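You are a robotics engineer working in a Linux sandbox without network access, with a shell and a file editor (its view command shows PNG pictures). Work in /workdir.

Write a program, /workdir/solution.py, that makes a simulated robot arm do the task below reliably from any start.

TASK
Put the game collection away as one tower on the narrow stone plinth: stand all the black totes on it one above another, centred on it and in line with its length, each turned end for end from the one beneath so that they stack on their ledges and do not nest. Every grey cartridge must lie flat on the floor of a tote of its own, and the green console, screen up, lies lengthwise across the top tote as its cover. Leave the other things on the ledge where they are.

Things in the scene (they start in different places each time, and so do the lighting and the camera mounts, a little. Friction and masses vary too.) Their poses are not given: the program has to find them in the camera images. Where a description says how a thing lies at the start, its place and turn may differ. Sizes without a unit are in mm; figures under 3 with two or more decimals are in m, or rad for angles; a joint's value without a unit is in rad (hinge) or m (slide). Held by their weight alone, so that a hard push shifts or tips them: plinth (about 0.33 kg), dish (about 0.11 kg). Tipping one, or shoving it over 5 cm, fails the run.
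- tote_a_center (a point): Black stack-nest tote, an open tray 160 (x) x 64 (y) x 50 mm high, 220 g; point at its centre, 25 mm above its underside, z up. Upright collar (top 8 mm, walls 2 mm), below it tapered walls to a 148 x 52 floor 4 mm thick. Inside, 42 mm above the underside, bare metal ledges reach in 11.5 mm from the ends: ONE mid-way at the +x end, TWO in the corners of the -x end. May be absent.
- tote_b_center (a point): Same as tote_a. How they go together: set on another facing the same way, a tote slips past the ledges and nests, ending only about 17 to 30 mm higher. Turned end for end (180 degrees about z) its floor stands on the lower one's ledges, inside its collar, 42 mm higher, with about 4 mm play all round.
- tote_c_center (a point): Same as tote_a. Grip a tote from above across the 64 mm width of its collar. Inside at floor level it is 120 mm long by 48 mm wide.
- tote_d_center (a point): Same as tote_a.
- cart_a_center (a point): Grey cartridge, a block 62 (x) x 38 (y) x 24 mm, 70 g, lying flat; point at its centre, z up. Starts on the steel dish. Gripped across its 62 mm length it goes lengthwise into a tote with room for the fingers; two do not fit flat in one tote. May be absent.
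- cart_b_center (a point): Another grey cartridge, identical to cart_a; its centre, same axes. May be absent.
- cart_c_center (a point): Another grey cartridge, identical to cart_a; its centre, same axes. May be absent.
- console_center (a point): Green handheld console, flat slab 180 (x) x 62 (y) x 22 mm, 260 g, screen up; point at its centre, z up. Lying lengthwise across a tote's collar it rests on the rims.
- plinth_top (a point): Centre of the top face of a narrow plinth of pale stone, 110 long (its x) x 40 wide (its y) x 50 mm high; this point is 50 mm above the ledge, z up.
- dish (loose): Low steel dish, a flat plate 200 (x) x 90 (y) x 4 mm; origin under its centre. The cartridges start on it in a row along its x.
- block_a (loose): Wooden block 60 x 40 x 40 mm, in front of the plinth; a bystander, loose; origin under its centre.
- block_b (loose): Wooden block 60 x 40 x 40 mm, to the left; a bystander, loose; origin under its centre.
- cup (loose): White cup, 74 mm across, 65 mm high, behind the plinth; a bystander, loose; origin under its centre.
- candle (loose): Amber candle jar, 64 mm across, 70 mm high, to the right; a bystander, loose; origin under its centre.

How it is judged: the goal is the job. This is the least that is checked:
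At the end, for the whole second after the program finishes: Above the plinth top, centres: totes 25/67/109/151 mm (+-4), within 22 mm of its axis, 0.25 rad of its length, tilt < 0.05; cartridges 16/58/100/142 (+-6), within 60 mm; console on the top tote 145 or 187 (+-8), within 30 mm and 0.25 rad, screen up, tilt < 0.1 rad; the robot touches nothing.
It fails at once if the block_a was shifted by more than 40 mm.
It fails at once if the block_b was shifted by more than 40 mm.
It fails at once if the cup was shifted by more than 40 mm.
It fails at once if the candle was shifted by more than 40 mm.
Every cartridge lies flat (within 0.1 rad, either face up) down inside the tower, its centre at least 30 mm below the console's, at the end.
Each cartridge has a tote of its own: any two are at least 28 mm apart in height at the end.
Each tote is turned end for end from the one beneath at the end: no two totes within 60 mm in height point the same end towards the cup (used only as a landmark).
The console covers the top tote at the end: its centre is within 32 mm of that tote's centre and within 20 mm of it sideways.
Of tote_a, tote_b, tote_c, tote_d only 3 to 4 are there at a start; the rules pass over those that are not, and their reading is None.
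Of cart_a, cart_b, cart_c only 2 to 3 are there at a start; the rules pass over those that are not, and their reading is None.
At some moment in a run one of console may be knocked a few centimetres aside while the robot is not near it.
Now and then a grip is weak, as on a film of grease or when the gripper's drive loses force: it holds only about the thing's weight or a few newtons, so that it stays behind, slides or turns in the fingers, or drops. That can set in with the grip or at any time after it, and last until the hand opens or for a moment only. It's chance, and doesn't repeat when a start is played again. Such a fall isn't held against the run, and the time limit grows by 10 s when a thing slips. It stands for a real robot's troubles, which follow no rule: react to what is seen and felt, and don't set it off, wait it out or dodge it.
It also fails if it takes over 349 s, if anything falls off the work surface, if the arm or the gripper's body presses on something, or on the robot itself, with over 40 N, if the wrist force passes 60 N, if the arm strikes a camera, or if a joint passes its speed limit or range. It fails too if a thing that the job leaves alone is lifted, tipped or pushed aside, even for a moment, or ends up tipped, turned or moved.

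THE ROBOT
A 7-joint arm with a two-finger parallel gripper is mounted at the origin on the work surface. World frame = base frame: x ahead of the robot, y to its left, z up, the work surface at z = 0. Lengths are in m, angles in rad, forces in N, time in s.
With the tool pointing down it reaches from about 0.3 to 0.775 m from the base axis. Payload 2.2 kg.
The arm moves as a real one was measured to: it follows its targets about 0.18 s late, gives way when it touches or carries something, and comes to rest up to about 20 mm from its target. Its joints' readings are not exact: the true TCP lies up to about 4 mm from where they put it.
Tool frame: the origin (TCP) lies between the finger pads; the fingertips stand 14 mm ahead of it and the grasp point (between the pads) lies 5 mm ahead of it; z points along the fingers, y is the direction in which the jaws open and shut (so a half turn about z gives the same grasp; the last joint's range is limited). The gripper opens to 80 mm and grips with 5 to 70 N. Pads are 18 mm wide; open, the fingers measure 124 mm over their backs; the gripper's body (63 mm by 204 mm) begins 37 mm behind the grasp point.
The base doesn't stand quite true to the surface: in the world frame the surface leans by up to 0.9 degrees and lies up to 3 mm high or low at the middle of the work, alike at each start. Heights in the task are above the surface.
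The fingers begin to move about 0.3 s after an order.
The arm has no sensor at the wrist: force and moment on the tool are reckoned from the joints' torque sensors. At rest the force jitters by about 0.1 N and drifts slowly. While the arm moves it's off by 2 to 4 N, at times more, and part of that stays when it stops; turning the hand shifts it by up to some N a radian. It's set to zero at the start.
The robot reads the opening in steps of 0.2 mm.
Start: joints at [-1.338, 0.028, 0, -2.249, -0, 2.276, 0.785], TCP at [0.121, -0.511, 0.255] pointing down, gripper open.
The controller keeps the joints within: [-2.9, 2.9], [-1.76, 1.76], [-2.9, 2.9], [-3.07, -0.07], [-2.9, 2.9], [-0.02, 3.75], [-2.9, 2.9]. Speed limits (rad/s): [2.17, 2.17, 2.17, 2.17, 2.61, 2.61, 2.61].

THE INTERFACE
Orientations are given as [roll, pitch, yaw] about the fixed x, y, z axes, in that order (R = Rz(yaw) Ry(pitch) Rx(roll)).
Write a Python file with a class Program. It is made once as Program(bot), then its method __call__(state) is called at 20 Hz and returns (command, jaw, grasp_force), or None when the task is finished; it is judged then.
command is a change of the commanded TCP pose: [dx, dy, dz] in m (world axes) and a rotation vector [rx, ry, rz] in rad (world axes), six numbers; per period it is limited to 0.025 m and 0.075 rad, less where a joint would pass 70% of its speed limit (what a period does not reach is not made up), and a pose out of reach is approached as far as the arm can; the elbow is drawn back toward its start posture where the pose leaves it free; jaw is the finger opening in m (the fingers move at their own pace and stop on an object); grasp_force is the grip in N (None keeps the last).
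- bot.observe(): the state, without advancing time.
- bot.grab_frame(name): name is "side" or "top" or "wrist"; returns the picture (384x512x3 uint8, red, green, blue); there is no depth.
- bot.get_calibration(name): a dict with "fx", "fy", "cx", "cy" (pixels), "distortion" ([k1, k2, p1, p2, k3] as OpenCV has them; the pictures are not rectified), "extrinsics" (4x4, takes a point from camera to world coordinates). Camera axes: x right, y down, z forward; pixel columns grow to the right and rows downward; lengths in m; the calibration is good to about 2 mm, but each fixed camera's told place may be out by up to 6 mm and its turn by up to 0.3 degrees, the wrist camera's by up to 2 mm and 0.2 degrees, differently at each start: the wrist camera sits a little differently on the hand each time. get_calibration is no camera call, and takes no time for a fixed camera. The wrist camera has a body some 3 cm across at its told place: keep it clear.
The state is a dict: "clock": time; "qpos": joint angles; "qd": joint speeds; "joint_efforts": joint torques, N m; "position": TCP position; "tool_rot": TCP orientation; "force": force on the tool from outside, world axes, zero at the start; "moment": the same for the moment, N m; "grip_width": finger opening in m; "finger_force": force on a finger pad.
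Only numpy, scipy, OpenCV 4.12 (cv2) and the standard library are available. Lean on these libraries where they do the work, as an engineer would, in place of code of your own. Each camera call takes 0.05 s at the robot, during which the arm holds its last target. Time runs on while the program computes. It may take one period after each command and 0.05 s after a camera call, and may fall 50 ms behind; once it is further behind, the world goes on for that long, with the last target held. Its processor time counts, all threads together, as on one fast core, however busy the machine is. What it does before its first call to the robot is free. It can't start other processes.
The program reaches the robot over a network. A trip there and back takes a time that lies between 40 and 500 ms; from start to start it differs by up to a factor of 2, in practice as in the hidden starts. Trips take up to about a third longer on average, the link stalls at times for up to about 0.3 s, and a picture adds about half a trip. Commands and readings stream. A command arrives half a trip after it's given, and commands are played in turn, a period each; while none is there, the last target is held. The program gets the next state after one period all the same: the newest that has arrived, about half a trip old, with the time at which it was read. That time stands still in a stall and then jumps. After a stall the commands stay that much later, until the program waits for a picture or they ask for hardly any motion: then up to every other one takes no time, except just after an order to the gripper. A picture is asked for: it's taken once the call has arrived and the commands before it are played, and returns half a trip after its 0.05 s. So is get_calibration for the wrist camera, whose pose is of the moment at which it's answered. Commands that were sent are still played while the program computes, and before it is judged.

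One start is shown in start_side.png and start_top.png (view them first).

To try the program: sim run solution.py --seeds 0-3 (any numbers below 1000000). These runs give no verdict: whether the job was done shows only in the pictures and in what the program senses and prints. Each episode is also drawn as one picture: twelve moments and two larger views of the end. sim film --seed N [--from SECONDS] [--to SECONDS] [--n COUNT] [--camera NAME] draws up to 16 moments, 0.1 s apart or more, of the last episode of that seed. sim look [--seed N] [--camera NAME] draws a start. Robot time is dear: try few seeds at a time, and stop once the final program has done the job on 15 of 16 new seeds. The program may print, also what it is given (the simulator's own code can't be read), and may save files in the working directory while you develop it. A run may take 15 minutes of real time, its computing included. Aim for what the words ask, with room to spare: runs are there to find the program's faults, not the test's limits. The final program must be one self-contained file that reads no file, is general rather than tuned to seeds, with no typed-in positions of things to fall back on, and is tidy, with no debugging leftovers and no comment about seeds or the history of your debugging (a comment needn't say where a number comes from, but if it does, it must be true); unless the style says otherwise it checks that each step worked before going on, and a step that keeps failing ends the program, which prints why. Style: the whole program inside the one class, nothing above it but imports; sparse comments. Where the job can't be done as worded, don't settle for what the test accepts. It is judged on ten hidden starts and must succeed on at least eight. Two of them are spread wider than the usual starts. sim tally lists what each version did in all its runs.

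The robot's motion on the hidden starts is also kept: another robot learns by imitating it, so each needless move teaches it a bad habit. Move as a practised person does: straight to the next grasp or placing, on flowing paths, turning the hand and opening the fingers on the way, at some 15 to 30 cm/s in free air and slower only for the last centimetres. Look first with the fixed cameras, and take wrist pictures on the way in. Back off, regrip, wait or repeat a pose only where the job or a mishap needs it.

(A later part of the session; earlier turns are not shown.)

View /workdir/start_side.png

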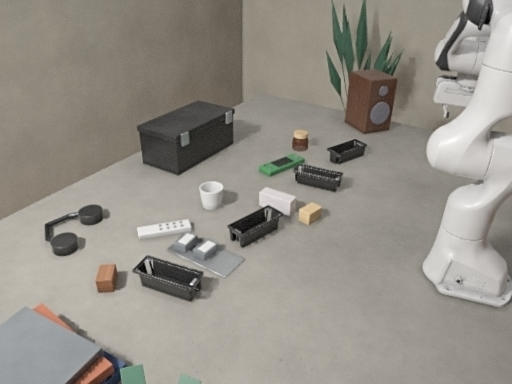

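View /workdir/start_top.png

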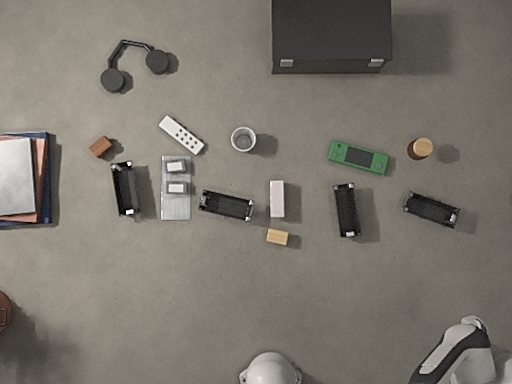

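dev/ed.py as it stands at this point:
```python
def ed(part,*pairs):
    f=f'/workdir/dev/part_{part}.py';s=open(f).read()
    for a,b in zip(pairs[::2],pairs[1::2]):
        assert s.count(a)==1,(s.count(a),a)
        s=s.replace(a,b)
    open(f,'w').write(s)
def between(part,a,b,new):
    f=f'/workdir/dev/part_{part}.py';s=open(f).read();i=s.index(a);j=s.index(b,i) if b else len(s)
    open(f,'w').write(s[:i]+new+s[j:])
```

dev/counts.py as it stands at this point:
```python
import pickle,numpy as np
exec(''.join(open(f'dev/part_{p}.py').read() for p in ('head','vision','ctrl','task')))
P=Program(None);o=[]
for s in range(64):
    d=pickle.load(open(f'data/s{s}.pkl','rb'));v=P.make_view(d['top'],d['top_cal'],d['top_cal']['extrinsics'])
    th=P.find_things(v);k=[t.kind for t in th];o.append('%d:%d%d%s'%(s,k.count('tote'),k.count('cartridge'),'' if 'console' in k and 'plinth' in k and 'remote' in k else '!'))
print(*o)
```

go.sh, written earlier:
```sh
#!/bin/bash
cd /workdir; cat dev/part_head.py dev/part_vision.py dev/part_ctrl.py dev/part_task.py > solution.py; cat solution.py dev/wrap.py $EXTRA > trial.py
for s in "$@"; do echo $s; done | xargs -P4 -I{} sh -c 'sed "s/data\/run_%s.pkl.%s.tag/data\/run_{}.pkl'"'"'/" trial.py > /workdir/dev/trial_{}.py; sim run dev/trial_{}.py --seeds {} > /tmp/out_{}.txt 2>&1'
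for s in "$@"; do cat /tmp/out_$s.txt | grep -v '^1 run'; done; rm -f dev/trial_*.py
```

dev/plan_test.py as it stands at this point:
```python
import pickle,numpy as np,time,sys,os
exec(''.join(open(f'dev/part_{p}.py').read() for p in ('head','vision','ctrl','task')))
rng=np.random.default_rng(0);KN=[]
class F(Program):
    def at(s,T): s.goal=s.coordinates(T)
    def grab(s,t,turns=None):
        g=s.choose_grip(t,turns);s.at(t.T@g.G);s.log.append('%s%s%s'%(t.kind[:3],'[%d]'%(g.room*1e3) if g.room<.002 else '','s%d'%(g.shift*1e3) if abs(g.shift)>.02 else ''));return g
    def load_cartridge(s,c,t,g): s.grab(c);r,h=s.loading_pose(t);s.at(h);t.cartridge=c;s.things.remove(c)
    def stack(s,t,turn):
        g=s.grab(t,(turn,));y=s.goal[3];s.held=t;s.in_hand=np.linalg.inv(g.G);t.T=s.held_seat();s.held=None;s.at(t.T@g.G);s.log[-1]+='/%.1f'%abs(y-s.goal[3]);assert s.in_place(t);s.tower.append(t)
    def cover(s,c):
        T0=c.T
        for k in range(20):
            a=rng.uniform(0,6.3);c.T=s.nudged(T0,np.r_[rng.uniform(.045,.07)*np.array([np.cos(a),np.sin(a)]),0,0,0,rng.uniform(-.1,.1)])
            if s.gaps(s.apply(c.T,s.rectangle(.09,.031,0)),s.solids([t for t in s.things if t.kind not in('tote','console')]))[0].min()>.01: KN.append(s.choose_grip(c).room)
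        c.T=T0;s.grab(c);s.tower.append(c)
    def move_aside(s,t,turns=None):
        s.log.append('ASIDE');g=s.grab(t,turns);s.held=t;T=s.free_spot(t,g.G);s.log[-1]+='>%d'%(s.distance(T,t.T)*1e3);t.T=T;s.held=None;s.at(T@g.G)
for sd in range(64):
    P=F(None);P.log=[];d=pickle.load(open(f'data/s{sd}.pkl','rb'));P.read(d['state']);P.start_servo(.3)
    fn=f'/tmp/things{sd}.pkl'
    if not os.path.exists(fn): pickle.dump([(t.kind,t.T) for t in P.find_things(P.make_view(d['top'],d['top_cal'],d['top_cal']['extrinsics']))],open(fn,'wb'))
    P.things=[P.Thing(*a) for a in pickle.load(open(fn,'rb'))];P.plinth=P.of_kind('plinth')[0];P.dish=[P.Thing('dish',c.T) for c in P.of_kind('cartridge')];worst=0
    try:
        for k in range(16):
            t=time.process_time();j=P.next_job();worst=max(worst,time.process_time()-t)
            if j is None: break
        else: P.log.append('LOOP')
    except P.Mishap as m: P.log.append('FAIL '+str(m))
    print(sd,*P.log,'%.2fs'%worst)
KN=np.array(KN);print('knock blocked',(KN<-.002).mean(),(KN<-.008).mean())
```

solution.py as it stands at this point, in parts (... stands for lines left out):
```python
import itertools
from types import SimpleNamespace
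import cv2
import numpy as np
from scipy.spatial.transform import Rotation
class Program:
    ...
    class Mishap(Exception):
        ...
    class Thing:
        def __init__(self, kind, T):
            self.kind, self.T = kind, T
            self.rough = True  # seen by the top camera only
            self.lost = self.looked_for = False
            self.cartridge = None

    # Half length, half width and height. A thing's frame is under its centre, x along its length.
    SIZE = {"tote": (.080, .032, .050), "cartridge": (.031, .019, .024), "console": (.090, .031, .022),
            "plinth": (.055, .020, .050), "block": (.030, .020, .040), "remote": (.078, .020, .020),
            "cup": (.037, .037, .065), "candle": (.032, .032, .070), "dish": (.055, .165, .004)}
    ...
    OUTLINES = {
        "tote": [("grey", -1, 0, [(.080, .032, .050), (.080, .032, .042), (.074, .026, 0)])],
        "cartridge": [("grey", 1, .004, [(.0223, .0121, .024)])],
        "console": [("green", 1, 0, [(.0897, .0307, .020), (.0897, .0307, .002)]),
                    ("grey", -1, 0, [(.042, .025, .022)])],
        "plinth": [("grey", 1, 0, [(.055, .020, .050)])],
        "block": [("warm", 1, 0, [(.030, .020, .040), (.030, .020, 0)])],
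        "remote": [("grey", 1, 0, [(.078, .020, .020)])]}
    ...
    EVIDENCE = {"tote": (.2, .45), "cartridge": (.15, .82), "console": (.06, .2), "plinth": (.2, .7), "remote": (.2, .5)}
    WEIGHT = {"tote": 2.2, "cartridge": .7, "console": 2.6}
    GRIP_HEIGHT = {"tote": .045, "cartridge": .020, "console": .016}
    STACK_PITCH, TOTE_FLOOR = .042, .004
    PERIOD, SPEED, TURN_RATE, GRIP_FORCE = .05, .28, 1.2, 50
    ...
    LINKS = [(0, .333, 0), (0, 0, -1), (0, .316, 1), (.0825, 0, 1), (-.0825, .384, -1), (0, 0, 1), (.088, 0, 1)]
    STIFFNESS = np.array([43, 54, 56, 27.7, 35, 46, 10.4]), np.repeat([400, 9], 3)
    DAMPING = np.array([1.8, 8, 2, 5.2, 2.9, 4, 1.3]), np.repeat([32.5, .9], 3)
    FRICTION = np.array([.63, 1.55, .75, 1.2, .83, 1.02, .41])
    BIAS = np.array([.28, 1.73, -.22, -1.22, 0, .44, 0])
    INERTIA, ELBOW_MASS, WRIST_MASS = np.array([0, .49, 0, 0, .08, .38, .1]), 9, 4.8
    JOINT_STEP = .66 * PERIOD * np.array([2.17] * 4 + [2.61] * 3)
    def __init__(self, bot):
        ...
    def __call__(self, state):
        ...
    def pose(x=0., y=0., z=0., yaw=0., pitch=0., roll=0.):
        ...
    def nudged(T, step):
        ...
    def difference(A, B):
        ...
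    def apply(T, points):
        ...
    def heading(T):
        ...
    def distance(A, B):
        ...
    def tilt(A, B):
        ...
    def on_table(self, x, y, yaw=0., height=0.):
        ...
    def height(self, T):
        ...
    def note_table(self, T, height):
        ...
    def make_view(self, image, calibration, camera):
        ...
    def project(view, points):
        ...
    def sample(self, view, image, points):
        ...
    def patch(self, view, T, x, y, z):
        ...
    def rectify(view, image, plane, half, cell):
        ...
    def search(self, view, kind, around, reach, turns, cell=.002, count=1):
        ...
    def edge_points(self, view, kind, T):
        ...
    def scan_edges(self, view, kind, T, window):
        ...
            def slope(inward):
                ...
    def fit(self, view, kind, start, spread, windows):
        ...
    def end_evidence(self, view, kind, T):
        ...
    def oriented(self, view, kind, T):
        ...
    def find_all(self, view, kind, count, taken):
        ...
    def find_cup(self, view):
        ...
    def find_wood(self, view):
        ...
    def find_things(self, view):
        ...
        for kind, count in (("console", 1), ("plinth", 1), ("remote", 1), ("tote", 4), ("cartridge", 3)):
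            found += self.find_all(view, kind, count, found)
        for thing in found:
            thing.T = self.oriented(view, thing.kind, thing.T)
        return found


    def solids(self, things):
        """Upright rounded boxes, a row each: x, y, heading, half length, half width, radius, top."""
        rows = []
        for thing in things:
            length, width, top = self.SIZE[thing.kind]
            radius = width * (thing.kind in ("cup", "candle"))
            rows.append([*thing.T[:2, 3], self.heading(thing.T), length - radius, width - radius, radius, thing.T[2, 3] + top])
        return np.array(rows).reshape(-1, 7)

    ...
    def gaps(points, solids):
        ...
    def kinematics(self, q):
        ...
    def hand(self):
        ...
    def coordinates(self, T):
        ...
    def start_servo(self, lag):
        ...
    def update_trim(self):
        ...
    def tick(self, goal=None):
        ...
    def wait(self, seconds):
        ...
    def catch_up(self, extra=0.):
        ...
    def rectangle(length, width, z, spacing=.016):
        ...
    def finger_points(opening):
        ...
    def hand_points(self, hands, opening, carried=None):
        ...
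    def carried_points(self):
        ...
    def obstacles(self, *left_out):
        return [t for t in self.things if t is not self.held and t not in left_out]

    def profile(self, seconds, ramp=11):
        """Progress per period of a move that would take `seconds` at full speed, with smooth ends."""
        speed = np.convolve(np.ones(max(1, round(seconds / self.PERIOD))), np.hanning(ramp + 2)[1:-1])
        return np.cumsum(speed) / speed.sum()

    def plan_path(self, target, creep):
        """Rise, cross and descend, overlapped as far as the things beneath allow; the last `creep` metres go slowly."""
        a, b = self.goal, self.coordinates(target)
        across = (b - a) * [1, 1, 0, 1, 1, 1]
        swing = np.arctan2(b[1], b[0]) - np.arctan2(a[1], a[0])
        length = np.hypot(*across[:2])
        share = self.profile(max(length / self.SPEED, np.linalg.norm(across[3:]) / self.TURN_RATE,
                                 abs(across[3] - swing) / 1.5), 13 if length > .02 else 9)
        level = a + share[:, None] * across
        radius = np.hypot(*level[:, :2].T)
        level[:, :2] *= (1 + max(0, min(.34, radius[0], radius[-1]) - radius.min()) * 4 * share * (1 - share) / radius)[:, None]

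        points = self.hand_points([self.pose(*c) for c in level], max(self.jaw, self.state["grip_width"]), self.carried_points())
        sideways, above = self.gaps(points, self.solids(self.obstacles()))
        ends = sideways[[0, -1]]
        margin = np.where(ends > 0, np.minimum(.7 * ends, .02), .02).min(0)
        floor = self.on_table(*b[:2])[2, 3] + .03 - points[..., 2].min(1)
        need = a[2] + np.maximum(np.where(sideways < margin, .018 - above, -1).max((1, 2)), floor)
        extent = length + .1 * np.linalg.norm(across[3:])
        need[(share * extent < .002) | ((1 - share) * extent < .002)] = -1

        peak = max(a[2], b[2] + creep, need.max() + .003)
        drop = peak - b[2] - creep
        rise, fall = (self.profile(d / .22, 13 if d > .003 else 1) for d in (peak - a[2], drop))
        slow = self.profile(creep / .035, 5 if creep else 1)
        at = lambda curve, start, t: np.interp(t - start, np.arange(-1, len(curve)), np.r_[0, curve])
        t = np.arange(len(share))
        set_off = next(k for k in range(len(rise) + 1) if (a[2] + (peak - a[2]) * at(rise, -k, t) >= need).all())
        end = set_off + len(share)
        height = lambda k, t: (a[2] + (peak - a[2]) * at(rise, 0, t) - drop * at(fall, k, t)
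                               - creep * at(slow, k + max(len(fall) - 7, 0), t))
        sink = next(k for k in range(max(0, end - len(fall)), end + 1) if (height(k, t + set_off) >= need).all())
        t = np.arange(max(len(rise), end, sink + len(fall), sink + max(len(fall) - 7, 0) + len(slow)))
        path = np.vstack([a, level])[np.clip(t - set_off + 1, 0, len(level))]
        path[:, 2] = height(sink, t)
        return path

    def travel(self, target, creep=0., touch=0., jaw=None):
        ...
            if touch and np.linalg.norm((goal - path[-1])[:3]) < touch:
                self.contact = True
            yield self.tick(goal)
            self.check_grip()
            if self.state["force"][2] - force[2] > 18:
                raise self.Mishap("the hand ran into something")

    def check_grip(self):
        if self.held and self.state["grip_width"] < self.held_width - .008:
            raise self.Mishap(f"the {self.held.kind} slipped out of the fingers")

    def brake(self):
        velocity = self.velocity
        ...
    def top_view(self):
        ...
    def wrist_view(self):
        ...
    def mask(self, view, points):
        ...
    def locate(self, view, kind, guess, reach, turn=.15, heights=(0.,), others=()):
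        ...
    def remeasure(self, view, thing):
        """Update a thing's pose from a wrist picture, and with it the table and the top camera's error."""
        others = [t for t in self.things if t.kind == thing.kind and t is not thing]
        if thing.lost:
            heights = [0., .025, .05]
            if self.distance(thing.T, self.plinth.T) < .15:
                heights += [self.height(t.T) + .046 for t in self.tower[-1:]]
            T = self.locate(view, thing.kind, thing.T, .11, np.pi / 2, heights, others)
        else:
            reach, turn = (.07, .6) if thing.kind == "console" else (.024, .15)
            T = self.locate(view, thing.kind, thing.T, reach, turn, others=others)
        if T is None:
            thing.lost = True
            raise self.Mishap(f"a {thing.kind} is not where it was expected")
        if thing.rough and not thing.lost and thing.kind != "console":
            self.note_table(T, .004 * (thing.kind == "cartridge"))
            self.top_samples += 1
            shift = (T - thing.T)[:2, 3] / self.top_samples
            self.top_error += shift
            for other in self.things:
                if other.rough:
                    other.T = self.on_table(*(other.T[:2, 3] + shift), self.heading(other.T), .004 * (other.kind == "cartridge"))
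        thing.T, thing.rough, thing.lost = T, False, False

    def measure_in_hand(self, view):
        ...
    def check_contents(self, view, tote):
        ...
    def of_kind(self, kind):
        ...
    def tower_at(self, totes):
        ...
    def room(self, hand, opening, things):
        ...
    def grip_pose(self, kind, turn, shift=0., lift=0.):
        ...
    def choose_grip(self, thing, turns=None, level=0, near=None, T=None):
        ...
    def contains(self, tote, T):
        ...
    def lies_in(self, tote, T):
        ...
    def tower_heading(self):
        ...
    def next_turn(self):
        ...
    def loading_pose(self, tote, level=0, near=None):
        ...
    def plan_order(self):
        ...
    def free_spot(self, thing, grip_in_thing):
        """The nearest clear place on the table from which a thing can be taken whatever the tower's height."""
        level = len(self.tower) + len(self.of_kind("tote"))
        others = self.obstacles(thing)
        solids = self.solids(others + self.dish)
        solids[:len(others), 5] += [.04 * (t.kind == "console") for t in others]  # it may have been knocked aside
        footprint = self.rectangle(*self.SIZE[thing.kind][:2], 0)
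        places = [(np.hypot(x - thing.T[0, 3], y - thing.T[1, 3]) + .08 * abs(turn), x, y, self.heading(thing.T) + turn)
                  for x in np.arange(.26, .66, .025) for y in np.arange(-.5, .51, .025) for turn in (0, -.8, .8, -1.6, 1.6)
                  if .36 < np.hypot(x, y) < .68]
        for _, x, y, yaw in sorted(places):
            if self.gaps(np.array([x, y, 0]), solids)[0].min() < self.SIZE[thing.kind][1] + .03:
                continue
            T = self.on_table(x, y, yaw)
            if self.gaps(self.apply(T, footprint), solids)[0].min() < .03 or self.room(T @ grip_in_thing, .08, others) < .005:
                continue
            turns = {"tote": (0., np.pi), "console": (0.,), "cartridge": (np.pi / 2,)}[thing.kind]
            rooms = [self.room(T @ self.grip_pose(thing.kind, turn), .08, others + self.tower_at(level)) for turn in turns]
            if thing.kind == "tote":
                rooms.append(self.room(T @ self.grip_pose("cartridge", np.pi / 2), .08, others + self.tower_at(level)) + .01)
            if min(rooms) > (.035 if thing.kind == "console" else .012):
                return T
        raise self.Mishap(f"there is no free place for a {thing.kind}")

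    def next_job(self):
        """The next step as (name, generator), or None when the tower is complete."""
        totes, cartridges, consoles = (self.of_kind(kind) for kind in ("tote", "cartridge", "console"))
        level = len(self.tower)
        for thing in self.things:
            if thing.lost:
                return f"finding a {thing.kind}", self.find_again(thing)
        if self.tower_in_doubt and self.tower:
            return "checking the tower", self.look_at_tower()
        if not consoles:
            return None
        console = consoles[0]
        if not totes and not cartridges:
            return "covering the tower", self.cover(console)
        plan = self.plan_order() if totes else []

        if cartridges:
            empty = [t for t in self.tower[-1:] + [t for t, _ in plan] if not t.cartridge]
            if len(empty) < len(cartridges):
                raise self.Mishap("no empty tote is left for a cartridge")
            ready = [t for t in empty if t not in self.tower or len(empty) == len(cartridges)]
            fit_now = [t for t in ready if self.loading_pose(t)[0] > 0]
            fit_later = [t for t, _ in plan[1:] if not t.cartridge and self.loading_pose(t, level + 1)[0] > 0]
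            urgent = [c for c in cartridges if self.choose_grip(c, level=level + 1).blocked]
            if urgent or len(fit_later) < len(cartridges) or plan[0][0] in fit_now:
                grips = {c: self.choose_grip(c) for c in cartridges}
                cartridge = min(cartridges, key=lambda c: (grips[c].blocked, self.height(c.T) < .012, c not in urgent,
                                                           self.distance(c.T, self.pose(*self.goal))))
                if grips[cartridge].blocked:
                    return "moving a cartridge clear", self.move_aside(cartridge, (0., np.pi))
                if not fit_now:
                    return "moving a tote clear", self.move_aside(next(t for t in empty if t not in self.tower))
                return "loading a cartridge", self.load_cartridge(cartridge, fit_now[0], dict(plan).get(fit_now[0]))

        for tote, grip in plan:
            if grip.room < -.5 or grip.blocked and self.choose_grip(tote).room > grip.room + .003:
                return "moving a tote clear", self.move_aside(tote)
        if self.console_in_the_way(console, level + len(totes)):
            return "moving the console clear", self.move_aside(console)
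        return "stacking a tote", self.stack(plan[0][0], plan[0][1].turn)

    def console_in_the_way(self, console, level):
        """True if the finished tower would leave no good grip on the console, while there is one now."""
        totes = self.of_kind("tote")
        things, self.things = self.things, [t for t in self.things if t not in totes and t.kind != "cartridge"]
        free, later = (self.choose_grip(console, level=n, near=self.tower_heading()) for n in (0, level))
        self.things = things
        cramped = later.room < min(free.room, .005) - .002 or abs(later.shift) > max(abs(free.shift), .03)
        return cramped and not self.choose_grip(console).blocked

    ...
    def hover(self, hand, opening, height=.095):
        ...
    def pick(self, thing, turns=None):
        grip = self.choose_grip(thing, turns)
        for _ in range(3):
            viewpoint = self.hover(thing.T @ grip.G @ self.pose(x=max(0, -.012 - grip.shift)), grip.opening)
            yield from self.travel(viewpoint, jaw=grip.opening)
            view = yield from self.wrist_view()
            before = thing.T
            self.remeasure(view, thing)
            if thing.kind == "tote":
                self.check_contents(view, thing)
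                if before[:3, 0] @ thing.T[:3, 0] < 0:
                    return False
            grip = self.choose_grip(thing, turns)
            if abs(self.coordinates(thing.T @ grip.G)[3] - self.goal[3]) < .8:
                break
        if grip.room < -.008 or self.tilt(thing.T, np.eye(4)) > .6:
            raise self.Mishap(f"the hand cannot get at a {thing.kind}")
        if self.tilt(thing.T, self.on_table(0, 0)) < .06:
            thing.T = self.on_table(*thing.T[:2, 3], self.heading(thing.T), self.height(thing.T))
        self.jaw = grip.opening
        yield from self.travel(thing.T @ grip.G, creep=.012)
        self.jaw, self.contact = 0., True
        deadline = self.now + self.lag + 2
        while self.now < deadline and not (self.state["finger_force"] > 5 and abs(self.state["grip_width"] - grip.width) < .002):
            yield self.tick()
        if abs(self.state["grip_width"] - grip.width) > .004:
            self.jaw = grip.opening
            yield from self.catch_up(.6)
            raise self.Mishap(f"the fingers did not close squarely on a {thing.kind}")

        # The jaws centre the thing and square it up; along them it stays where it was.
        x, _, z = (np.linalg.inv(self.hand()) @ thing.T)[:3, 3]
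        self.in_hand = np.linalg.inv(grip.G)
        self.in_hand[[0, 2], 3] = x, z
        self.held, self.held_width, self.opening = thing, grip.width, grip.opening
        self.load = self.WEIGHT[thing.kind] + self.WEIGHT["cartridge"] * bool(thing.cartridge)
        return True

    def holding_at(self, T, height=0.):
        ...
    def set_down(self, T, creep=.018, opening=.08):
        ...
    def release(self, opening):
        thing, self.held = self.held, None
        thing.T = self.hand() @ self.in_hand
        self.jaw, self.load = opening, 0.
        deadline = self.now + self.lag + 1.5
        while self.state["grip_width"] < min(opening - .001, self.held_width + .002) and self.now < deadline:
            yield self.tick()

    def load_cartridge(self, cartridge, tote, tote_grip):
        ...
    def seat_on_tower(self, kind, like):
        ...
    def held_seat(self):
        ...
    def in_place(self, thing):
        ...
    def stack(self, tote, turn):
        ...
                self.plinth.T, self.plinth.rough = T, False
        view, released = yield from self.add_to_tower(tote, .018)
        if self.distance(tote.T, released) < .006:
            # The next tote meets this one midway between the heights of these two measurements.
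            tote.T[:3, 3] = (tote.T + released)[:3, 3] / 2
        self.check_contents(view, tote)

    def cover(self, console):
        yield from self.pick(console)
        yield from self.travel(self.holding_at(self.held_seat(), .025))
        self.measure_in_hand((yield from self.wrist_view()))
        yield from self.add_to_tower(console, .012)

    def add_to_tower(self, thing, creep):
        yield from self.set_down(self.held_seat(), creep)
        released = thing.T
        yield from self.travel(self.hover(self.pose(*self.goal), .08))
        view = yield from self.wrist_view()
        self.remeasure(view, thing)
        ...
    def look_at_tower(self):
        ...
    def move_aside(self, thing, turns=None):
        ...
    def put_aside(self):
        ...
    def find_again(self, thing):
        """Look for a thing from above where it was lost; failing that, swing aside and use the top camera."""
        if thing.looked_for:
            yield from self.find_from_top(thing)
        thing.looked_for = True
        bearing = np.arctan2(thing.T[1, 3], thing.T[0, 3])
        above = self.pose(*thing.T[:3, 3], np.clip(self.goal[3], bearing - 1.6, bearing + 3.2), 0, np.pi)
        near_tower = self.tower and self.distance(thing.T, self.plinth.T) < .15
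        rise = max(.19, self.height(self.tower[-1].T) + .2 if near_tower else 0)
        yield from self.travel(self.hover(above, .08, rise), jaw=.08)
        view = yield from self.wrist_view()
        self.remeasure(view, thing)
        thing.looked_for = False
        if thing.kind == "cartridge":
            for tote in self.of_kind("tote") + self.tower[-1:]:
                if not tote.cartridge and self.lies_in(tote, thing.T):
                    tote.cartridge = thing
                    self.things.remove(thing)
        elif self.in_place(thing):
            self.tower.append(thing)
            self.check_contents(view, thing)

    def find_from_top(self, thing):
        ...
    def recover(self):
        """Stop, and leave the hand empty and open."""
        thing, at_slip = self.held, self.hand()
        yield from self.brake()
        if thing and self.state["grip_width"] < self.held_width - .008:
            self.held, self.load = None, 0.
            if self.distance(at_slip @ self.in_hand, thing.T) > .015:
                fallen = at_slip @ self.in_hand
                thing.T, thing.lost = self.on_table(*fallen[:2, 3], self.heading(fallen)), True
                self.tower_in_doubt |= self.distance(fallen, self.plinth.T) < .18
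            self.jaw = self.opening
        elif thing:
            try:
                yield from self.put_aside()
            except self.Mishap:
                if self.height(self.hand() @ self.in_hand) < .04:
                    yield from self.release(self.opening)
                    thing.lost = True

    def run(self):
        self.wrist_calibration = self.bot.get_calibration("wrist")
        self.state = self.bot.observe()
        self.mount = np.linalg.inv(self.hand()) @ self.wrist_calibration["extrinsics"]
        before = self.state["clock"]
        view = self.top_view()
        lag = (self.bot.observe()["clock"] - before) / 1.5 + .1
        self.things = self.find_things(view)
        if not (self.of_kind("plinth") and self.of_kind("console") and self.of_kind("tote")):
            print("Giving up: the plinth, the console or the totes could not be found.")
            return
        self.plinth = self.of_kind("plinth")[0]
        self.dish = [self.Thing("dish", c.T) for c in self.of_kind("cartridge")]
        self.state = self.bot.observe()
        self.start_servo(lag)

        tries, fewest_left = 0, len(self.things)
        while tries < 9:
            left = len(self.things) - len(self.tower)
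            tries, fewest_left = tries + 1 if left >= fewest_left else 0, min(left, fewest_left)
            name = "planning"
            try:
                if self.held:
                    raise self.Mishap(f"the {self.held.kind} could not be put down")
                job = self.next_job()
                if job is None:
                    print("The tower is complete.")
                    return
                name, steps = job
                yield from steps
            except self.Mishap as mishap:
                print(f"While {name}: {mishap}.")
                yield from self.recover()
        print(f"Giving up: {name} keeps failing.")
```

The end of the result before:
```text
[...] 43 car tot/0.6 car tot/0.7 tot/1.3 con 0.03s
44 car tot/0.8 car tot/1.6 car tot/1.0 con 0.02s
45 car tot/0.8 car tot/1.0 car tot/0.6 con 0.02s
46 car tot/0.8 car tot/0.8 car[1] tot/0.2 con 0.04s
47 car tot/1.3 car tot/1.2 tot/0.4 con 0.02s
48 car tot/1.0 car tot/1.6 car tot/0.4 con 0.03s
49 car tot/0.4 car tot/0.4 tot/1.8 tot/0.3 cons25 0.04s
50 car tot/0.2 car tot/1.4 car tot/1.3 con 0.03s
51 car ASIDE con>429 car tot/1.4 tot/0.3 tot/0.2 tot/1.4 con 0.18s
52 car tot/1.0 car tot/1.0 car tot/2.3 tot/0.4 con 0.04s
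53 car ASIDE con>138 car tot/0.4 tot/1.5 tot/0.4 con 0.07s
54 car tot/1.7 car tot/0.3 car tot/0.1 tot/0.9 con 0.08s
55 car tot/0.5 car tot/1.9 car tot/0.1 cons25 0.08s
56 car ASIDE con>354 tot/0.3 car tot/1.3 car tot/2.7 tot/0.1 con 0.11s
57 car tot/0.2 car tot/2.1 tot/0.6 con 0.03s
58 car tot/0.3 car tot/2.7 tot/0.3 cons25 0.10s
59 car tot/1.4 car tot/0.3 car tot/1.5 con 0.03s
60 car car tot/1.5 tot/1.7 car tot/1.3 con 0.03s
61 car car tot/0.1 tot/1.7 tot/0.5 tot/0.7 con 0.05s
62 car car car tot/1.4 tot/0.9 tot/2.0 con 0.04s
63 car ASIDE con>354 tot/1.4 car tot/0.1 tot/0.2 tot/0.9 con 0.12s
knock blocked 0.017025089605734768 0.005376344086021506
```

```bash
cd /workdir/dev; python3 - <<'E'
from ed import *
between('ctrl','    def plan_path','    def check_grip','''    def level_path(self, a, b):
        """The sideways and turning part of a move, and the least height the hand needs at each period of it."""
        across = (b - a) * [1, 1, 0, 1, 1, 1]
        swing = np.arctan2(b[1], b[0]) - np.arctan2(a[1], a[0])
        length = np.hypot(*across[:2])
        share = self.profile(max(length / self.SPEED, np.linalg.norm(across[3:]) / self.TURN_RATE,
                                 abs(across[3] - swing) / 1.5), 13 if length > .02 else 9)
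        level = a + share[:, None] * across
        radius = np.hypot(*level[:, :2].T)
        bulge = max(0, min(.34, radius[0], radius[-1]) - radius.min())  # keeps clear of the base
        level[:, :2] *= (1 + bulge * 4 * share * (1 - share) / radius)[:, None]

        opening = max(self.jaw, self.state["grip_width"])
        points = self.hand_points([self.pose(*c) for c in level], opening, self.carried_points())
        sideways, above = self.gaps(points, self.solids(self.obstacles()))
        ends = sideways[[0, -1]]
        margin = np.where(ends > 0, np.minimum(.7 * ends, .025), .025).min(0)
        floor = self.on_table(*b[:2])[2, 3] + .03 - points[..., 2].min(1)
        need = a[2] + np.maximum(np.where(sideways < margin, .02 - above, -1).max((1, 2)), floor)
        extent = length + .1 * np.linalg.norm(across[3:])
        need[(share * extent < .002) | ((1 - share) * extent < .002)] = -1
        return level, need

    @staticmethod
    def glide(need, peak, most):
        """The climb, out of `most`, that can be spread evenly over the way up to the highest point."""
        periods = np.argmax(np.r_[need > peak - .006, True])
        u = np.clip(np.arange(1, len(need) + 1) / max(periods, 1), 0, 1)
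        done = u * u * (3 - 2 * u)
        return done * min(most, .005 * periods * (periods > 20), ((peak - need - .001) / (1.001 - done)).min())

    def plan_path(self, target, creep):
        """Rise, cross and descend, overlapped as far as the things beneath allow; the last `creep` metres go slowly."""
        a, b = self.goal, self.coordinates(target)
        level, need = self.level_path(a, b)
        peak = max(a[2], b[2] + creep, need.max() + .003)
        up, down = self.glide(need, peak, peak - a[2]), self.glide(need[::-1], peak, peak - b[2] - creep)[::-1]
        level[:, 2] += up + down - down[0]
        need -= level[:, 2]
        lift = peak - a[2] - up[-1]
        drop = level[-1, 2] + lift - b[2] - creep
        rise, fall = (self.profile(d / .22, 13 if d > .003 else 3) for d in (lift, drop))
        slow, slow_after = self.profile(creep / .035, 5 if creep else 1), max(len(fall) - 7, 0)

        at = lambda curve, t: np.interp(t, np.arange(-1, len(curve)), np.r_[0, curve])
        height = lambda t, sink: lift * at(rise, t) - drop * at(fall, t - sink) - creep * at(slow, t - sink - slow_after)
        t = np.arange(len(level))
        set_off = next(k for k in range(len(rise) + 1) if (lift * at(rise, t + k) >= need).all())
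        end = set_off + len(level)
        sink = next(k for k in range(max(0, end - len(fall)), end + 1) if (height(t + set_off, k) >= need).all())
        t = np.arange(max(len(rise), end, sink + len(fall), sink + slow_after + len(slow)))
        path = np.vstack([a, level])[np.clip(t - set_off + 1, 0, len(level))]
        path[:, 2] += height(t, sink)
        return path

    def travel(self, target, creep=0., touch=0., jaw=None, close=False):
        """Move the hand to a pose, expecting contact over the last `touch` metres.

        The fingers are set to `jaw` once clear of the start, or told to `close` so that they start moving on arrival."""
        path = self.plan_path(target, creep)
        start, force, pressing = self.goal, self.state["force"][2], 0
        for k, goal in enumerate(path):
            if goal[2] - start[2] > .02 or np.hypot(*(goal - start)[:2]) > .02:
                self.contact, self.jaw = False, self.jaw if jaw is None else jaw
            if touch and np.linalg.norm((goal - path[-1])[:3]) < touch:
                self.contact = True
            if close and k >= len(path) - 4:
                self.contact, self.jaw = True, 0.
            yield self.tick(goal)
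            self.check_grip()
            pressing = pressing + 1 if self.state["force"][2] - force > 15 else 0
            if pressing > 2:
                raise self.Mishap("the hand ran into something")

''')
ed('task','''        yield from self.travel(thing.T @ grip.G, creep=.012)
        self.jaw, self.contact = 0., True
''','''        self.opening = grip.opening
        yield from self.travel(thing.T @ grip.G, creep=.012, close=True)
''','''        self.jaw = grip.opening
        self.opening = grip.opening
''','''        self.jaw = self.opening = grip.opening
''','self.held, self.held_width, self.opening = thing, grip.width, grip.opening','self.held, self.held_width = thing, grip.width',
'''            self.jaw = grip.opening
            yield from self.catch_up(.6)
''','',
'''        deadline = self.now + self.lag + 1.5
        while self.state["grip_width"] < min(opening - .001, self.held_width + .002) and self.now < deadline:
            yield self.tick()
''','''        yield from self.wait(.4)
''','''        if not totes and not cartridges:
            return "covering the tower", self.cover(console)
''','''        if not totes and not cartridges:
            return "covering the tower", self.cover(console)
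        if self.console_in_the_way(console, level + len(totes)):
            return "moving the console clear", self.move_aside(console)
''','''        if self.console_in_the_way(console, level + len(totes)):
            return "moving the console clear", self.move_aside(console)
        return "stacking''','''        return "stacking''','max(abs(free.shift), .03)','max(abs(free.shift), .045)','(.035 if thing.kind == "console" else .012)','(.025 if thing.kind == "console" else .012)',
'others + self.dish','others + [self.dish]','''        self.dish = [self.Thing("dish", c.T) for c in self.of_kind("cartridge")]
''','''        self.dish = self.dish_under(self.of_kind("cartridge"))
''','if not (self.of_kind("plinth") and self.of_kind("console") and self.of_kind("tote")):','if not all(len(self.of_kind(kind)) >= n for kind, n in (("plinth", 1), ("console", 1), ("tote", 3), ("cartridge", 2))):',
"the plinth, the console or the totes could not be found","the top camera does not show the plinth, the console, three totes and two cartridges",
'''    def cover(self, console):
''','''    def cover(self, console):
        if self.distance(console.T, self.hand) > .1:
            # It may have been knocked aside since the first look.
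            for seen in self.find_all(self.top_view(), "console", 1, []):
                console.T = seen.T
            self.read(self.bot.observe())
''','''        elif self.in_place(thing):
            self.tower.append(thing)
''','''        elif self.in_place(thing):
            self.tower.append(thing)
            self.tower_in_doubt = False
''','''            self.jaw = self.opening
        elif thing:
''','''        elif thing:
''','''                    thing.lost = True

''','''                    thing.lost = True
        if not self.held and self.jaw == 0:
            self.jaw = self.opening
            yield from self.wait(.4 * (self.state["grip_width"] > .01 and self.state["finger_force"] > 1))

''')
ed('vision','''    def solids(self, things):''','''    def dish_under(self, cartridges):
        """The dish, long enough to cover it whichever of its places the cartridges take."""
        first, last = max(itertools.combinations([c.T for c in cartridges], 2), key=lambda pair: self.distance(*pair))
        dx, dy = (last - first)[:2, 3]
        return self.Thing("dish", self.on_table(*(first + last)[:2, 3] / 2, np.arctan2(dy, dx)))

    def solids(self, things):''')
ed('head','"dish": (.055, .165, .004)','"dish": (.125, .045, .004)')
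E
sed -i "s/P.dish=\[P.Thing('dish',c.T) for c in P.of_kind('cartridge')\]/P.dish=P.dish_under(P.of_kind('cartridge'))/" plan_test.py
cd ..; OMP_NUM_THREADS=1 python3 dev/plan_test.py | grep -E "ASIDE|FAIL|LOOP|knock";OMP_NUM_THREADS=1 python3 dev/counts.py; dev/go.sh 2 3 18; for s in 2 3 18; do python3 dev/show.py $s | cut -c1-170; done
```

```text
3 car ASIDE car>160 tot/0.2 car tot/1.7 tot/1.5 con 0.05s
5 ASIDE con>288 car tot/0.9 car tot/1.2 tot/1.4 tot/1.7 con 0.04s
12 ASIDE con>252 car tot/0.9 car tot/0.9 car tot/1.3 con 0.03s
15 car ASIDE tot>41 ASIDE tot>14 tot/0.4 car tot/4.5 car tot/0.8 tot/0.1 con 0.07s
16 car car ASIDE car>369 car tot/0.4 tot/0.9 tot/0.2 con 0.09s
0:32 1:33 2:32 3:32 4:32 5:42 6:32 7:42 8:42 9:43 10:33 11:32 12:33 13:42 14:43 15:43 16:33 17:32 18:41 19:31 20:42 21:33 22:33 23:33 24:32 25:43 26:42 27:33 28:33 29:32 30:32 31:43 32:32 33:43 34:32 35:42 36:43 37:43 38:42 39:42 40:32 41:42 42:43 43:32 44:33 45:33 46:33 47:32 48:33 49:42 50:33 51:42 52:43 53:32 54:43 55:33 56:43 57:32 58:32 59:33 60:33 61:42 62:33 63:42
seed 2: ran (62.25 s, 0.69 s of it while the program computed)
  peaks (forces smoothed over 0.04 s; joint_speed as a share of its limit): {'wrist_N': 8.17, 'joint_speed': 0.58}
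  printed:
    The tower is complete.
seed 2 drawn, picture: /workdir/pics/film_82_2.png
seed 3: ran (73.28 s, 0.72 s of it while the program computed)
  peaks (forces smoothed over 0.04 s; joint_speed as a share of its limit): {'wrist_N': 6.61, 'joint_speed': 0.62}
  printed:
    The tower is complete.
seed 3 drawn, picture: /workdir/pics/film_81_3.png
seed 18: ran (2.23 s, 0.43 s of it while the program computed)
  peaks (forces smoothed over 0.04 s; joint_speed as a share of its limit): {'wrist_N': 0.04, 'joint_speed': 0.0}
  printed:
    Giving up: the top camera does not show the plinth, the console, three totes and two cartridges.
0.9 JOB loading a cartridge 0.03s lag 0.27 table [0. 0. 0.]
3.9  locate cartridge pic 1 [594.0 -268.7 4.7 | 0.002 -0.000 2.080] d [-6.4  0.2  0.7] ['1.00'] 0.00s ev 2.96
5.6  picked err [-0.1  0.2  0.7 -1.7  3.3 -0.2] w 61.7 f 46 open 0.078 [0.1 -0.0 25.7 | 3.142 0.000 -1.571]
8.2  inhand pic 2 [-0.7 -0.9 23.9 | -3.133 0.002 -1.572] d [-0.8 -0.9 -1.8  1.8 -8.4 -1.1] 1 ['1.00']
8.2  locate tote pic 2 [366.0 -349.3 2.8 | -0.004 0.000 -1.682] d [ 2.  -0.   2.1] ['0.91'] 0.02s ev 2.88
10.3  release err [ 0.4 -0.2  3.6  0.8 -0.4 -1.2] F [-1.4  1.   0.8]
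10.7 JOB stacking a tote 0.02s lag 0.30 table [ 0.0003 -0.0055 -0.0042]
13.4  locate tote pic 3 [367.3 -346.2 2.0 | -0.004 -0.011 -1.680] d [ 1.3  3.1 -0.8] ['0.91'] 0.02s ev 3.15
13.4  locate cartridge pic 3 [369.8 -349.2 7.4 | 0.003 0.011 1.459] d [ 2.5 -3.1  1.4] ['1.00'] 0.00s ev 2.48
15.1  picked err [-0.4  0.5  1.4  2.   0.8 -4.6] w 63.6 f 50 open 0.08 [0.5 -0.0 51.4 | -3.142 0.000 0.000]
17.9  inhand pic 4 [-0.6 -0.4 52.2 | 3.140 -0.005 -0.002] d [-1.1 -0.4  0.8 -1.6 -4.7 -1.6] 1 ['0.94']
19.6  release err [-1.6 -0.4  2.2  2.5  1.3  8.8] F [-0.7  2.6 -2.1]
21.6  locate tote pic 5 [478.8 32.6 51.2 | -0.003 0.002 -0.348] d [ 0.2 -1.5  2.1] ['0.98'] 0.01s ev 3.03
21.6  LOOKBIAS rad 0.1 tan -1.5 z 2.1 plinth [480.0 34.1 -0.7 | 0.007 -0.003 2.789] False
21.6  locate cartridge pic 5 [482.1 34.3 53.2 | 0.003 -0.003 2.806] d [ 3.4  1.  -0.9] ['1.00'] 0.01s ev 3.80
21.6 JOB loading a cartridge 0.01s lag 0.34 table [ 0.0003 -0.0055 -0.0042]
23.8  locate cartridge pic 6 [650.6 -236.5 4.2 | 0.007 0.000 2.075] d [-1.3 -0.6 -0.2] ['1.00'] 0.00s ev 3.06
25.5  picked err [-0.1 -0.6  1.1 -2.1 -0.1  6.2] w 61.7 f 50 open 0.078 [0.4 -0.0 26.1 | 3.142 0.000 -1.571]
28.3  inhand pic 7 [-0.0 0.2 24.2 | -3.132 0.004 -1.570] d [-0.4  0.2 -1.8  3.9 -9.4  0.7] 1 ['1.00']
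28.3  locate tote pic 7 [407.4 -167.8 3.4 | 0.002 -0.009 -2.745] d [ 4.2 -0.3  1.9] ['0.79'] 0.01s ev 3.82
30.4  release err [ 0.7  0.   1.4 -0.4  1.1  3.3] F [-4.5  0.4  0.7]
30.6 JOB stacking a tote 0.00s lag 0.33 table [ 0.0016 -0.0092 -0.0004]
33.7  locate tote pic 8 [403.1 -167.6 2.3 | 0.003 -0.007 -2.745] d [-4.3  0.2 -1.1] ['0.78'] 0.01s ev 3.23
33.7  locate cartridge pic 8 [404.5 -166.8 3.8 | 0.003 -0.008 -2.746] d [ 1.4  0.8 -2.6] ['1.00'] 0.01s ev 2.75
35.4  picked err [-0.   0.3  2.3 -1.3  1.5 -0.2] w 63.6 f 50 open 0.08 [0.0 -0.0 52.3 | 3.142 0.000 3.142]
37.6  inhand pic 9 [-0.5 0.3 51.8 | 3.141 -0.003 3.139] d [-0.5  0.3 -0.5  0.4  3.  -2.3] 1 ['0.92']
39.0  release err [ 2.2  0.3  4.3  0.  -5.9  0.2] F [-0.9  2.6  1.8]
41.0  locate tote pic 10 [481.2 33.4 93.0 | 0.001 -0.004 2.791] d [-0.3 -0.2 -1. ] ['1.00'] 0.01s ev 2.71
41.0  LOOKBIAS rad -0.3 tan -0.2 z -1.0 plinth [480.0 34.1 -0.7 | 0.007 -0.003 2.789] False
41.0  locate cartridge pic 10 [483.1 33.0 95.6 | 0.001 -0.004 2.794] d [ 1.8 -0.4 -1.9] ['0.63', '0.71', '0.14', '0.14', '1.00'] 0.02s ev 2.87
41.0 JOB stacking a tote 0.00s lag 0.36 table [ 0.0016 -0.0092 -0.0004]
43.2  locate tote pic 11 [375.3 316.4 1.4 | 0.000 0.005 0.278] d [-1.5 -3.4 -1.3] ['0.89'] 0.01s ev 2.45
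45.0  picked err [ 0.7 -0.3  0.5 -3.1 -2.   2.9] w 63.6 f 40 open 0.08 [-0.6 -0.0 50.6 | -3.142 0.000 0.000]
47.5  inhand pic 12 [-0.9 0.1 50.8 | -3.141 0.005 0.001] d [-0.3  0.1  0.3  0.5  5.3  1.1] 1 ['0.94']
48.9  release err [ 1.2  0.1  3.6 -0.8 -6.2 -2.7] F [ 0.6 -0.8 -0.3]
50.8  locate tote pic 13 [482.4 34.2 135.3 | -0.003 -0.001 -0.356] d [-0.9  0.5 -1.2] ['0.98'] 0.01s ev 3.35
50.8  LOOKBIAS rad -0.8 tan 0.6 z -1.2 plinth [480.0 34.1 -0.7 | 0.007 -0.003 2.789] False
50.8 JOB covering the tower 0.00s lag 0.34 table [ 0.0011 -0.0087 -0.0023]
53.4  locate console pic 15 [572.6 340.0 0.5 | 0.007 0.001 2.287] d [-2.7  1.5  0.8] ['0.88'] 0.01s 
55.0  picked err [ 0.3 -0.7  0.3 -2.4 -1.2  2.1] w 61.7 f 50 open 0.078 [-0.8 -0.0 21.3 | 3.142 0.000 3.142]
57.6  inhand pic 16 [-0.5 0.2 21.3 | 3.141 0.012 3.141] d [  0.3   0.2  -0.1   0.4 -12.3  -0.6] 1 ['0.86']
58.9  release err [-0.5 -1.7  3.3  1.2  0.3 -3.1] F [-0.7  1.3  0.5]
60.8  locate console pic 17 [482.2 32.7 185.0 | 0.004 -0.003 2.782] d [-0.5  0.3 -1.7] ['0.89'] 0.01s 
60.8  LOOKBIAS rad -0.5 tan 0.4 z -1.7 plinth [480.0 34.1 -0.7 | 0.007 -0.003 2.789] False
60.8 JOB None 0.00s lag 0.34 table [ 0.0011 -0.0087 -0.0023]
0.8 JOB loading a cartridge 0.04s lag 0.27 table [0. 0. 0.]
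4.8  locate cartridge pic 1 [619.6 153.4 4.5 | 0.002 -0.000 1.473] d [0.1 5.7 0.5] ['1.00'] 0.00s ev 3.83
6.5  picked err [ 0.6 -0.3 -0.8 -4.4 -1.4 -2.2] w 61.7 f 50 open 0.078 [-0.6 -0.0 24.2 | 3.142 0.000 -1.571]
9.1  inhand pic 2 [-2.4 -0.7 23.4 | -3.133 0.003 -1.573] d [-1.7 -0.7 -0.8  3.  -8.7 -1.9] 1 ['1.00']
9.1  locate tote pic 2 [503.5 -101.1 3.4 | -0.001 -0.000 0.243] d [ 1.2 -9.5  3.3] ['0.86'] 0.02s ev 2.64
11.2  release err [ 1.   0.1  2.   0.8 -1.5 -1.3] F [-1.1 -1.  -1.9]
11.6 JOB moving a cartridge clear 0.03s lag 0.29 table [ 0.002  -0.0013 -0.0082]
15.6  locate cartridge pic 3 [685.4 137.6 3.8 | -0.000 0.007 1.347] d [-0.9  3.2 -0.8] ['1.00'] 0.01s ev 3.89
17.3  picked err [ 0.4 -0.2  0.  -3.1 -1.1  2.2] w 37.7 f 50 open 0.054 [0.1 -0.0 25.0 | -3.142 0.000 0.000]
19.7  release err [ 0.7 -0.   2.8 -1.1  2.   5.3] F [-3.6 -3.7  0.4]
20.1 JOB stacking a tote 0.02s lag 0.30 table [ 0.002  -0.0036 -0.0082]
23.0  locate tote pic 4 [504.5 -100.5 3.6 | -0.001 -0.003 0.244] d [1.  0.5 0.1] ['0.82'] 0.01s ev 2.69
23.0  locate cartridge pic 4 [504.0 -103.1 2.7 | -0.001 -0.002 0.243] d [-0.5 -2.5 -4.8] ['0.94'] 0.01s ev 2.38
24.7  picked err [-1.1  0.3  1.1  2.1  1.8 -4.8] w 63.6 f 50 open 0.08 [1.1 -0.0 51.1 | -3.142 0.000 0.000]
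26.3  inhand pic 5 [-0.7 -0.1 51.7 | 3.141 -0.004 -0.004] d [-1.7 -0.1  0.5 -0.7 -3.6 -3.7] 1 ['0.97']
28.0  release err [-1.5 -2.1  2.7  0.6  2.3  5.8] F [-4.2 -3.4 -3.7]
29.9  locate tote pic 6 [470.4 -3.6 52.0 | -0.006 0.007 0.031] d [ 0.3  1.5 -0.1] ['0.97'] 0.01s ev 2.93
29.9  LOOKBIAS rad 0.3 tan 1.5 z -0.1 plinth [471.5 -3.4 1.9 | -0.009 0.005 0.024] False
29.9  locate cartridge pic 6 [469.7 -6.0 52.3 | -0.007 0.008 0.025] d [-0.6 -1.7 -3.8] ['0.27', '0.27', '0.25', '0.34', '0.86'] 0.02s ev 2.38
29.9 JOB loading a cartridge 0.01s lag 0.29 table [ 0.002  -0.0036 -0.0082]
32.1  locate cartridge pic 7 [611.4 276.1 -0.1 | 0.005 0.010 1.354] d [0.8 1.1 0.3] ['1.00'] 0.00s ev 3.51
33.8  picked err [ 0.5 -1.   0.3 -5.3 -2.7  2. ] w 61.7 f 50 open 0.078 [-0.8 -0.0 25.3 | 3.142 0.000 -1.571]
38.2  inhand pic 8 [-1.8 -0.4 24.3 | -3.119 0.011 -1.574] d [ -1.   -0.4  -1.   10.8 -22.7  -3.1] 1 ['1.00']
38.2  locate tote pic 8 [395.2 -495.5 4.9 | -0.006 -0.005 -1.355] d [ 0.9  5.4 -1.6] ['0.96'] 0.01s ev 2.87
40.3  release err [ 1.8 -0.1  3.1 -0.2 -2.7  5.1] F [-3.5 -0.8  1.1]
40.7 JOB stacking a tote 0.00s lag 0.29 table [ 0.0018 -0.0045 -0.0055]
43.4  locate tote pic 9 [393.9 -494.7 4.2 | -0.006 -0.005 -1.355] d [-1.2  0.8 -0.7] ['0.88'] 0.02s ev 2.20
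43.4  locate cartridge pic 9 [398.9 -495.0 8.4 | 0.006 0.004 1.786] d [ 4.9 -0.4  0.2] ['1.00'] 0.00s ev 2.87
45.0  picked err [-0.7  0.3  1.1 -1.1  3.8 -2.6] w 63.6 f 50 open 0.08 [-0.4 -0.0 51.1 | 3.142 0.000 3.142]
48.3  inhand pic 10 [-0.4 -0.1 49.5 | -3.141 -0.003 3.141] d [-0.  -0.1 -1.6 -0.5  2.6 -0.8] 1 ['1.00']
49.7  release err [ 1.9  0.8  4.2  0.5 -6.   2.8] F [-2.2 -0.9  0.4]
51.6  locate tote pic 11 [471.7 -3.3 94.7 | 0.003 0.002 -3.107] d [-1.  0. -1.] ['1.00'] 0.01s ev 2.36
51.6  LOOKBIAS rad -1.0 tan 0.0 z -1.0 plinth [471.5 -3.4 1.9 | -0.009 0.005 0.024] False
51.6  locate cartridge pic 11 [469.7 -7.6 97.4 | -0.004 -0.003 0.033] d [-2.4 -4.3 -1.8] ['0.28', '0.33', '0.03', '0.03', '0.61', '1.00'] 0.03s ev 3.29
51.6 JOB stacking a tote 0.00s lag 0.29 table [ 0.0018 -0.0045 -0.0055]
54.2  locate tote pic 12 [364.2 401.7 1.7 | 0.006 0.005 1.596] d [-0.1  1.   1.5] ['0.74'] 0.01s ev 2.37
55.8  picked err [ 0.7  0.   0.1 -3.3 -2.9  5. ] w 63.6 f 39 open 0.08 [0.2 -0.0 50.1 | -3.142 0.000 0.000]
58.7  inhand pic 13 [0.2 -0.2 49.7 | 3.141 0.004 0.000] d [ 0.  -0.2 -0.4 -0.6  3.9  0.5] 1 ['1.00']
60.1  release err [ 1.5 -0.   3.2 -0.4 -5.4 -1.5] F [-3.5 -1.6 -0.2]
62.1  locate tote pic 14 [473.4 -3.0 136.6 | -0.003 0.001 0.030] d [-0.8  0.2 -1.3] ['1.00'] 0.01s ev 2.97
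62.1  LOOKBIAS rad -0.8 tan 0.2 z -1.3 plinth [471.5 -3.4 1.9 | -0.009 0.005 0.024] False
62.1 JOB covering the tower 0.00s lag 0.29 table [ 0.0021 -0.0077 -0.0041]
64.5  locate console pic 16 [487.9 -288.7 4.5 | -0.002 0.000 0.172] d [-0.2  1.8  1.1] ['0.90'] 0.01s 
66.2  picked err [ 0.8 -0.2  0.6  3.8 -1.7 -2.1] w 61.7 f 50 open 0.078 [-0.8 -0.0 21.7 | -3.142 0.000 0.000]
68.7  inhand pic 17 [-2.1 -0.2 21.8 | 3.141 -0.013 -0.001] d [ -1.4  -0.2   0.1  -0.8 -12.8  -0.6] 1 ['0.88']
69.9  release err [-0.9  1.3  3.2  0.8  1.6  3.6] F [-1.9 -1.1 -0.8]
71.8  locate console pic 18 [473.2 -1.5 186.3 | -0.001 0.003 0.034] d [-0.2  0.1 -1.6] ['0.90'] 0.01s 
71.8  LOOKBIAS rad -0.2 tan 0.1 z -1.6 plinth [471.5 -3.4 1.9 | -0.009 0.005 0.024] False
71.8 JOB None 0.00s lag 0.30 table [ 0.0021 -0.0077 -0.0041]

Traceback (most recent call last):
  File "/workdir/dev/plan_test.py", line 23, in <module>
    P.things=[P.Thing(*a) for a in pickle.load(open(fn,'rb'))];P.plinth=P.of_kind('plinth')[0];P.dish=P.dish_under(P.of_kind('cartridge'));worst=0
                                                                                                      ~~~~~~~~~~~~^^^^^^^^^^^^^^^^^^^^^^^^
  File "<string>", line 344, in dish_under
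ValueError: max() iterable argument is empty
Traceback (most recent call last):
  File "/workdir/dev/show.py", line 8, in <module>
    Gi=np.array([np.interp(t,np.maximum.accumulate(tn),G[:,j]) for j in range(6)]).T
                                                       ~^^^^^
IndexError: too many indices for array: array is 1-dimensional, but 2 were indexed
```

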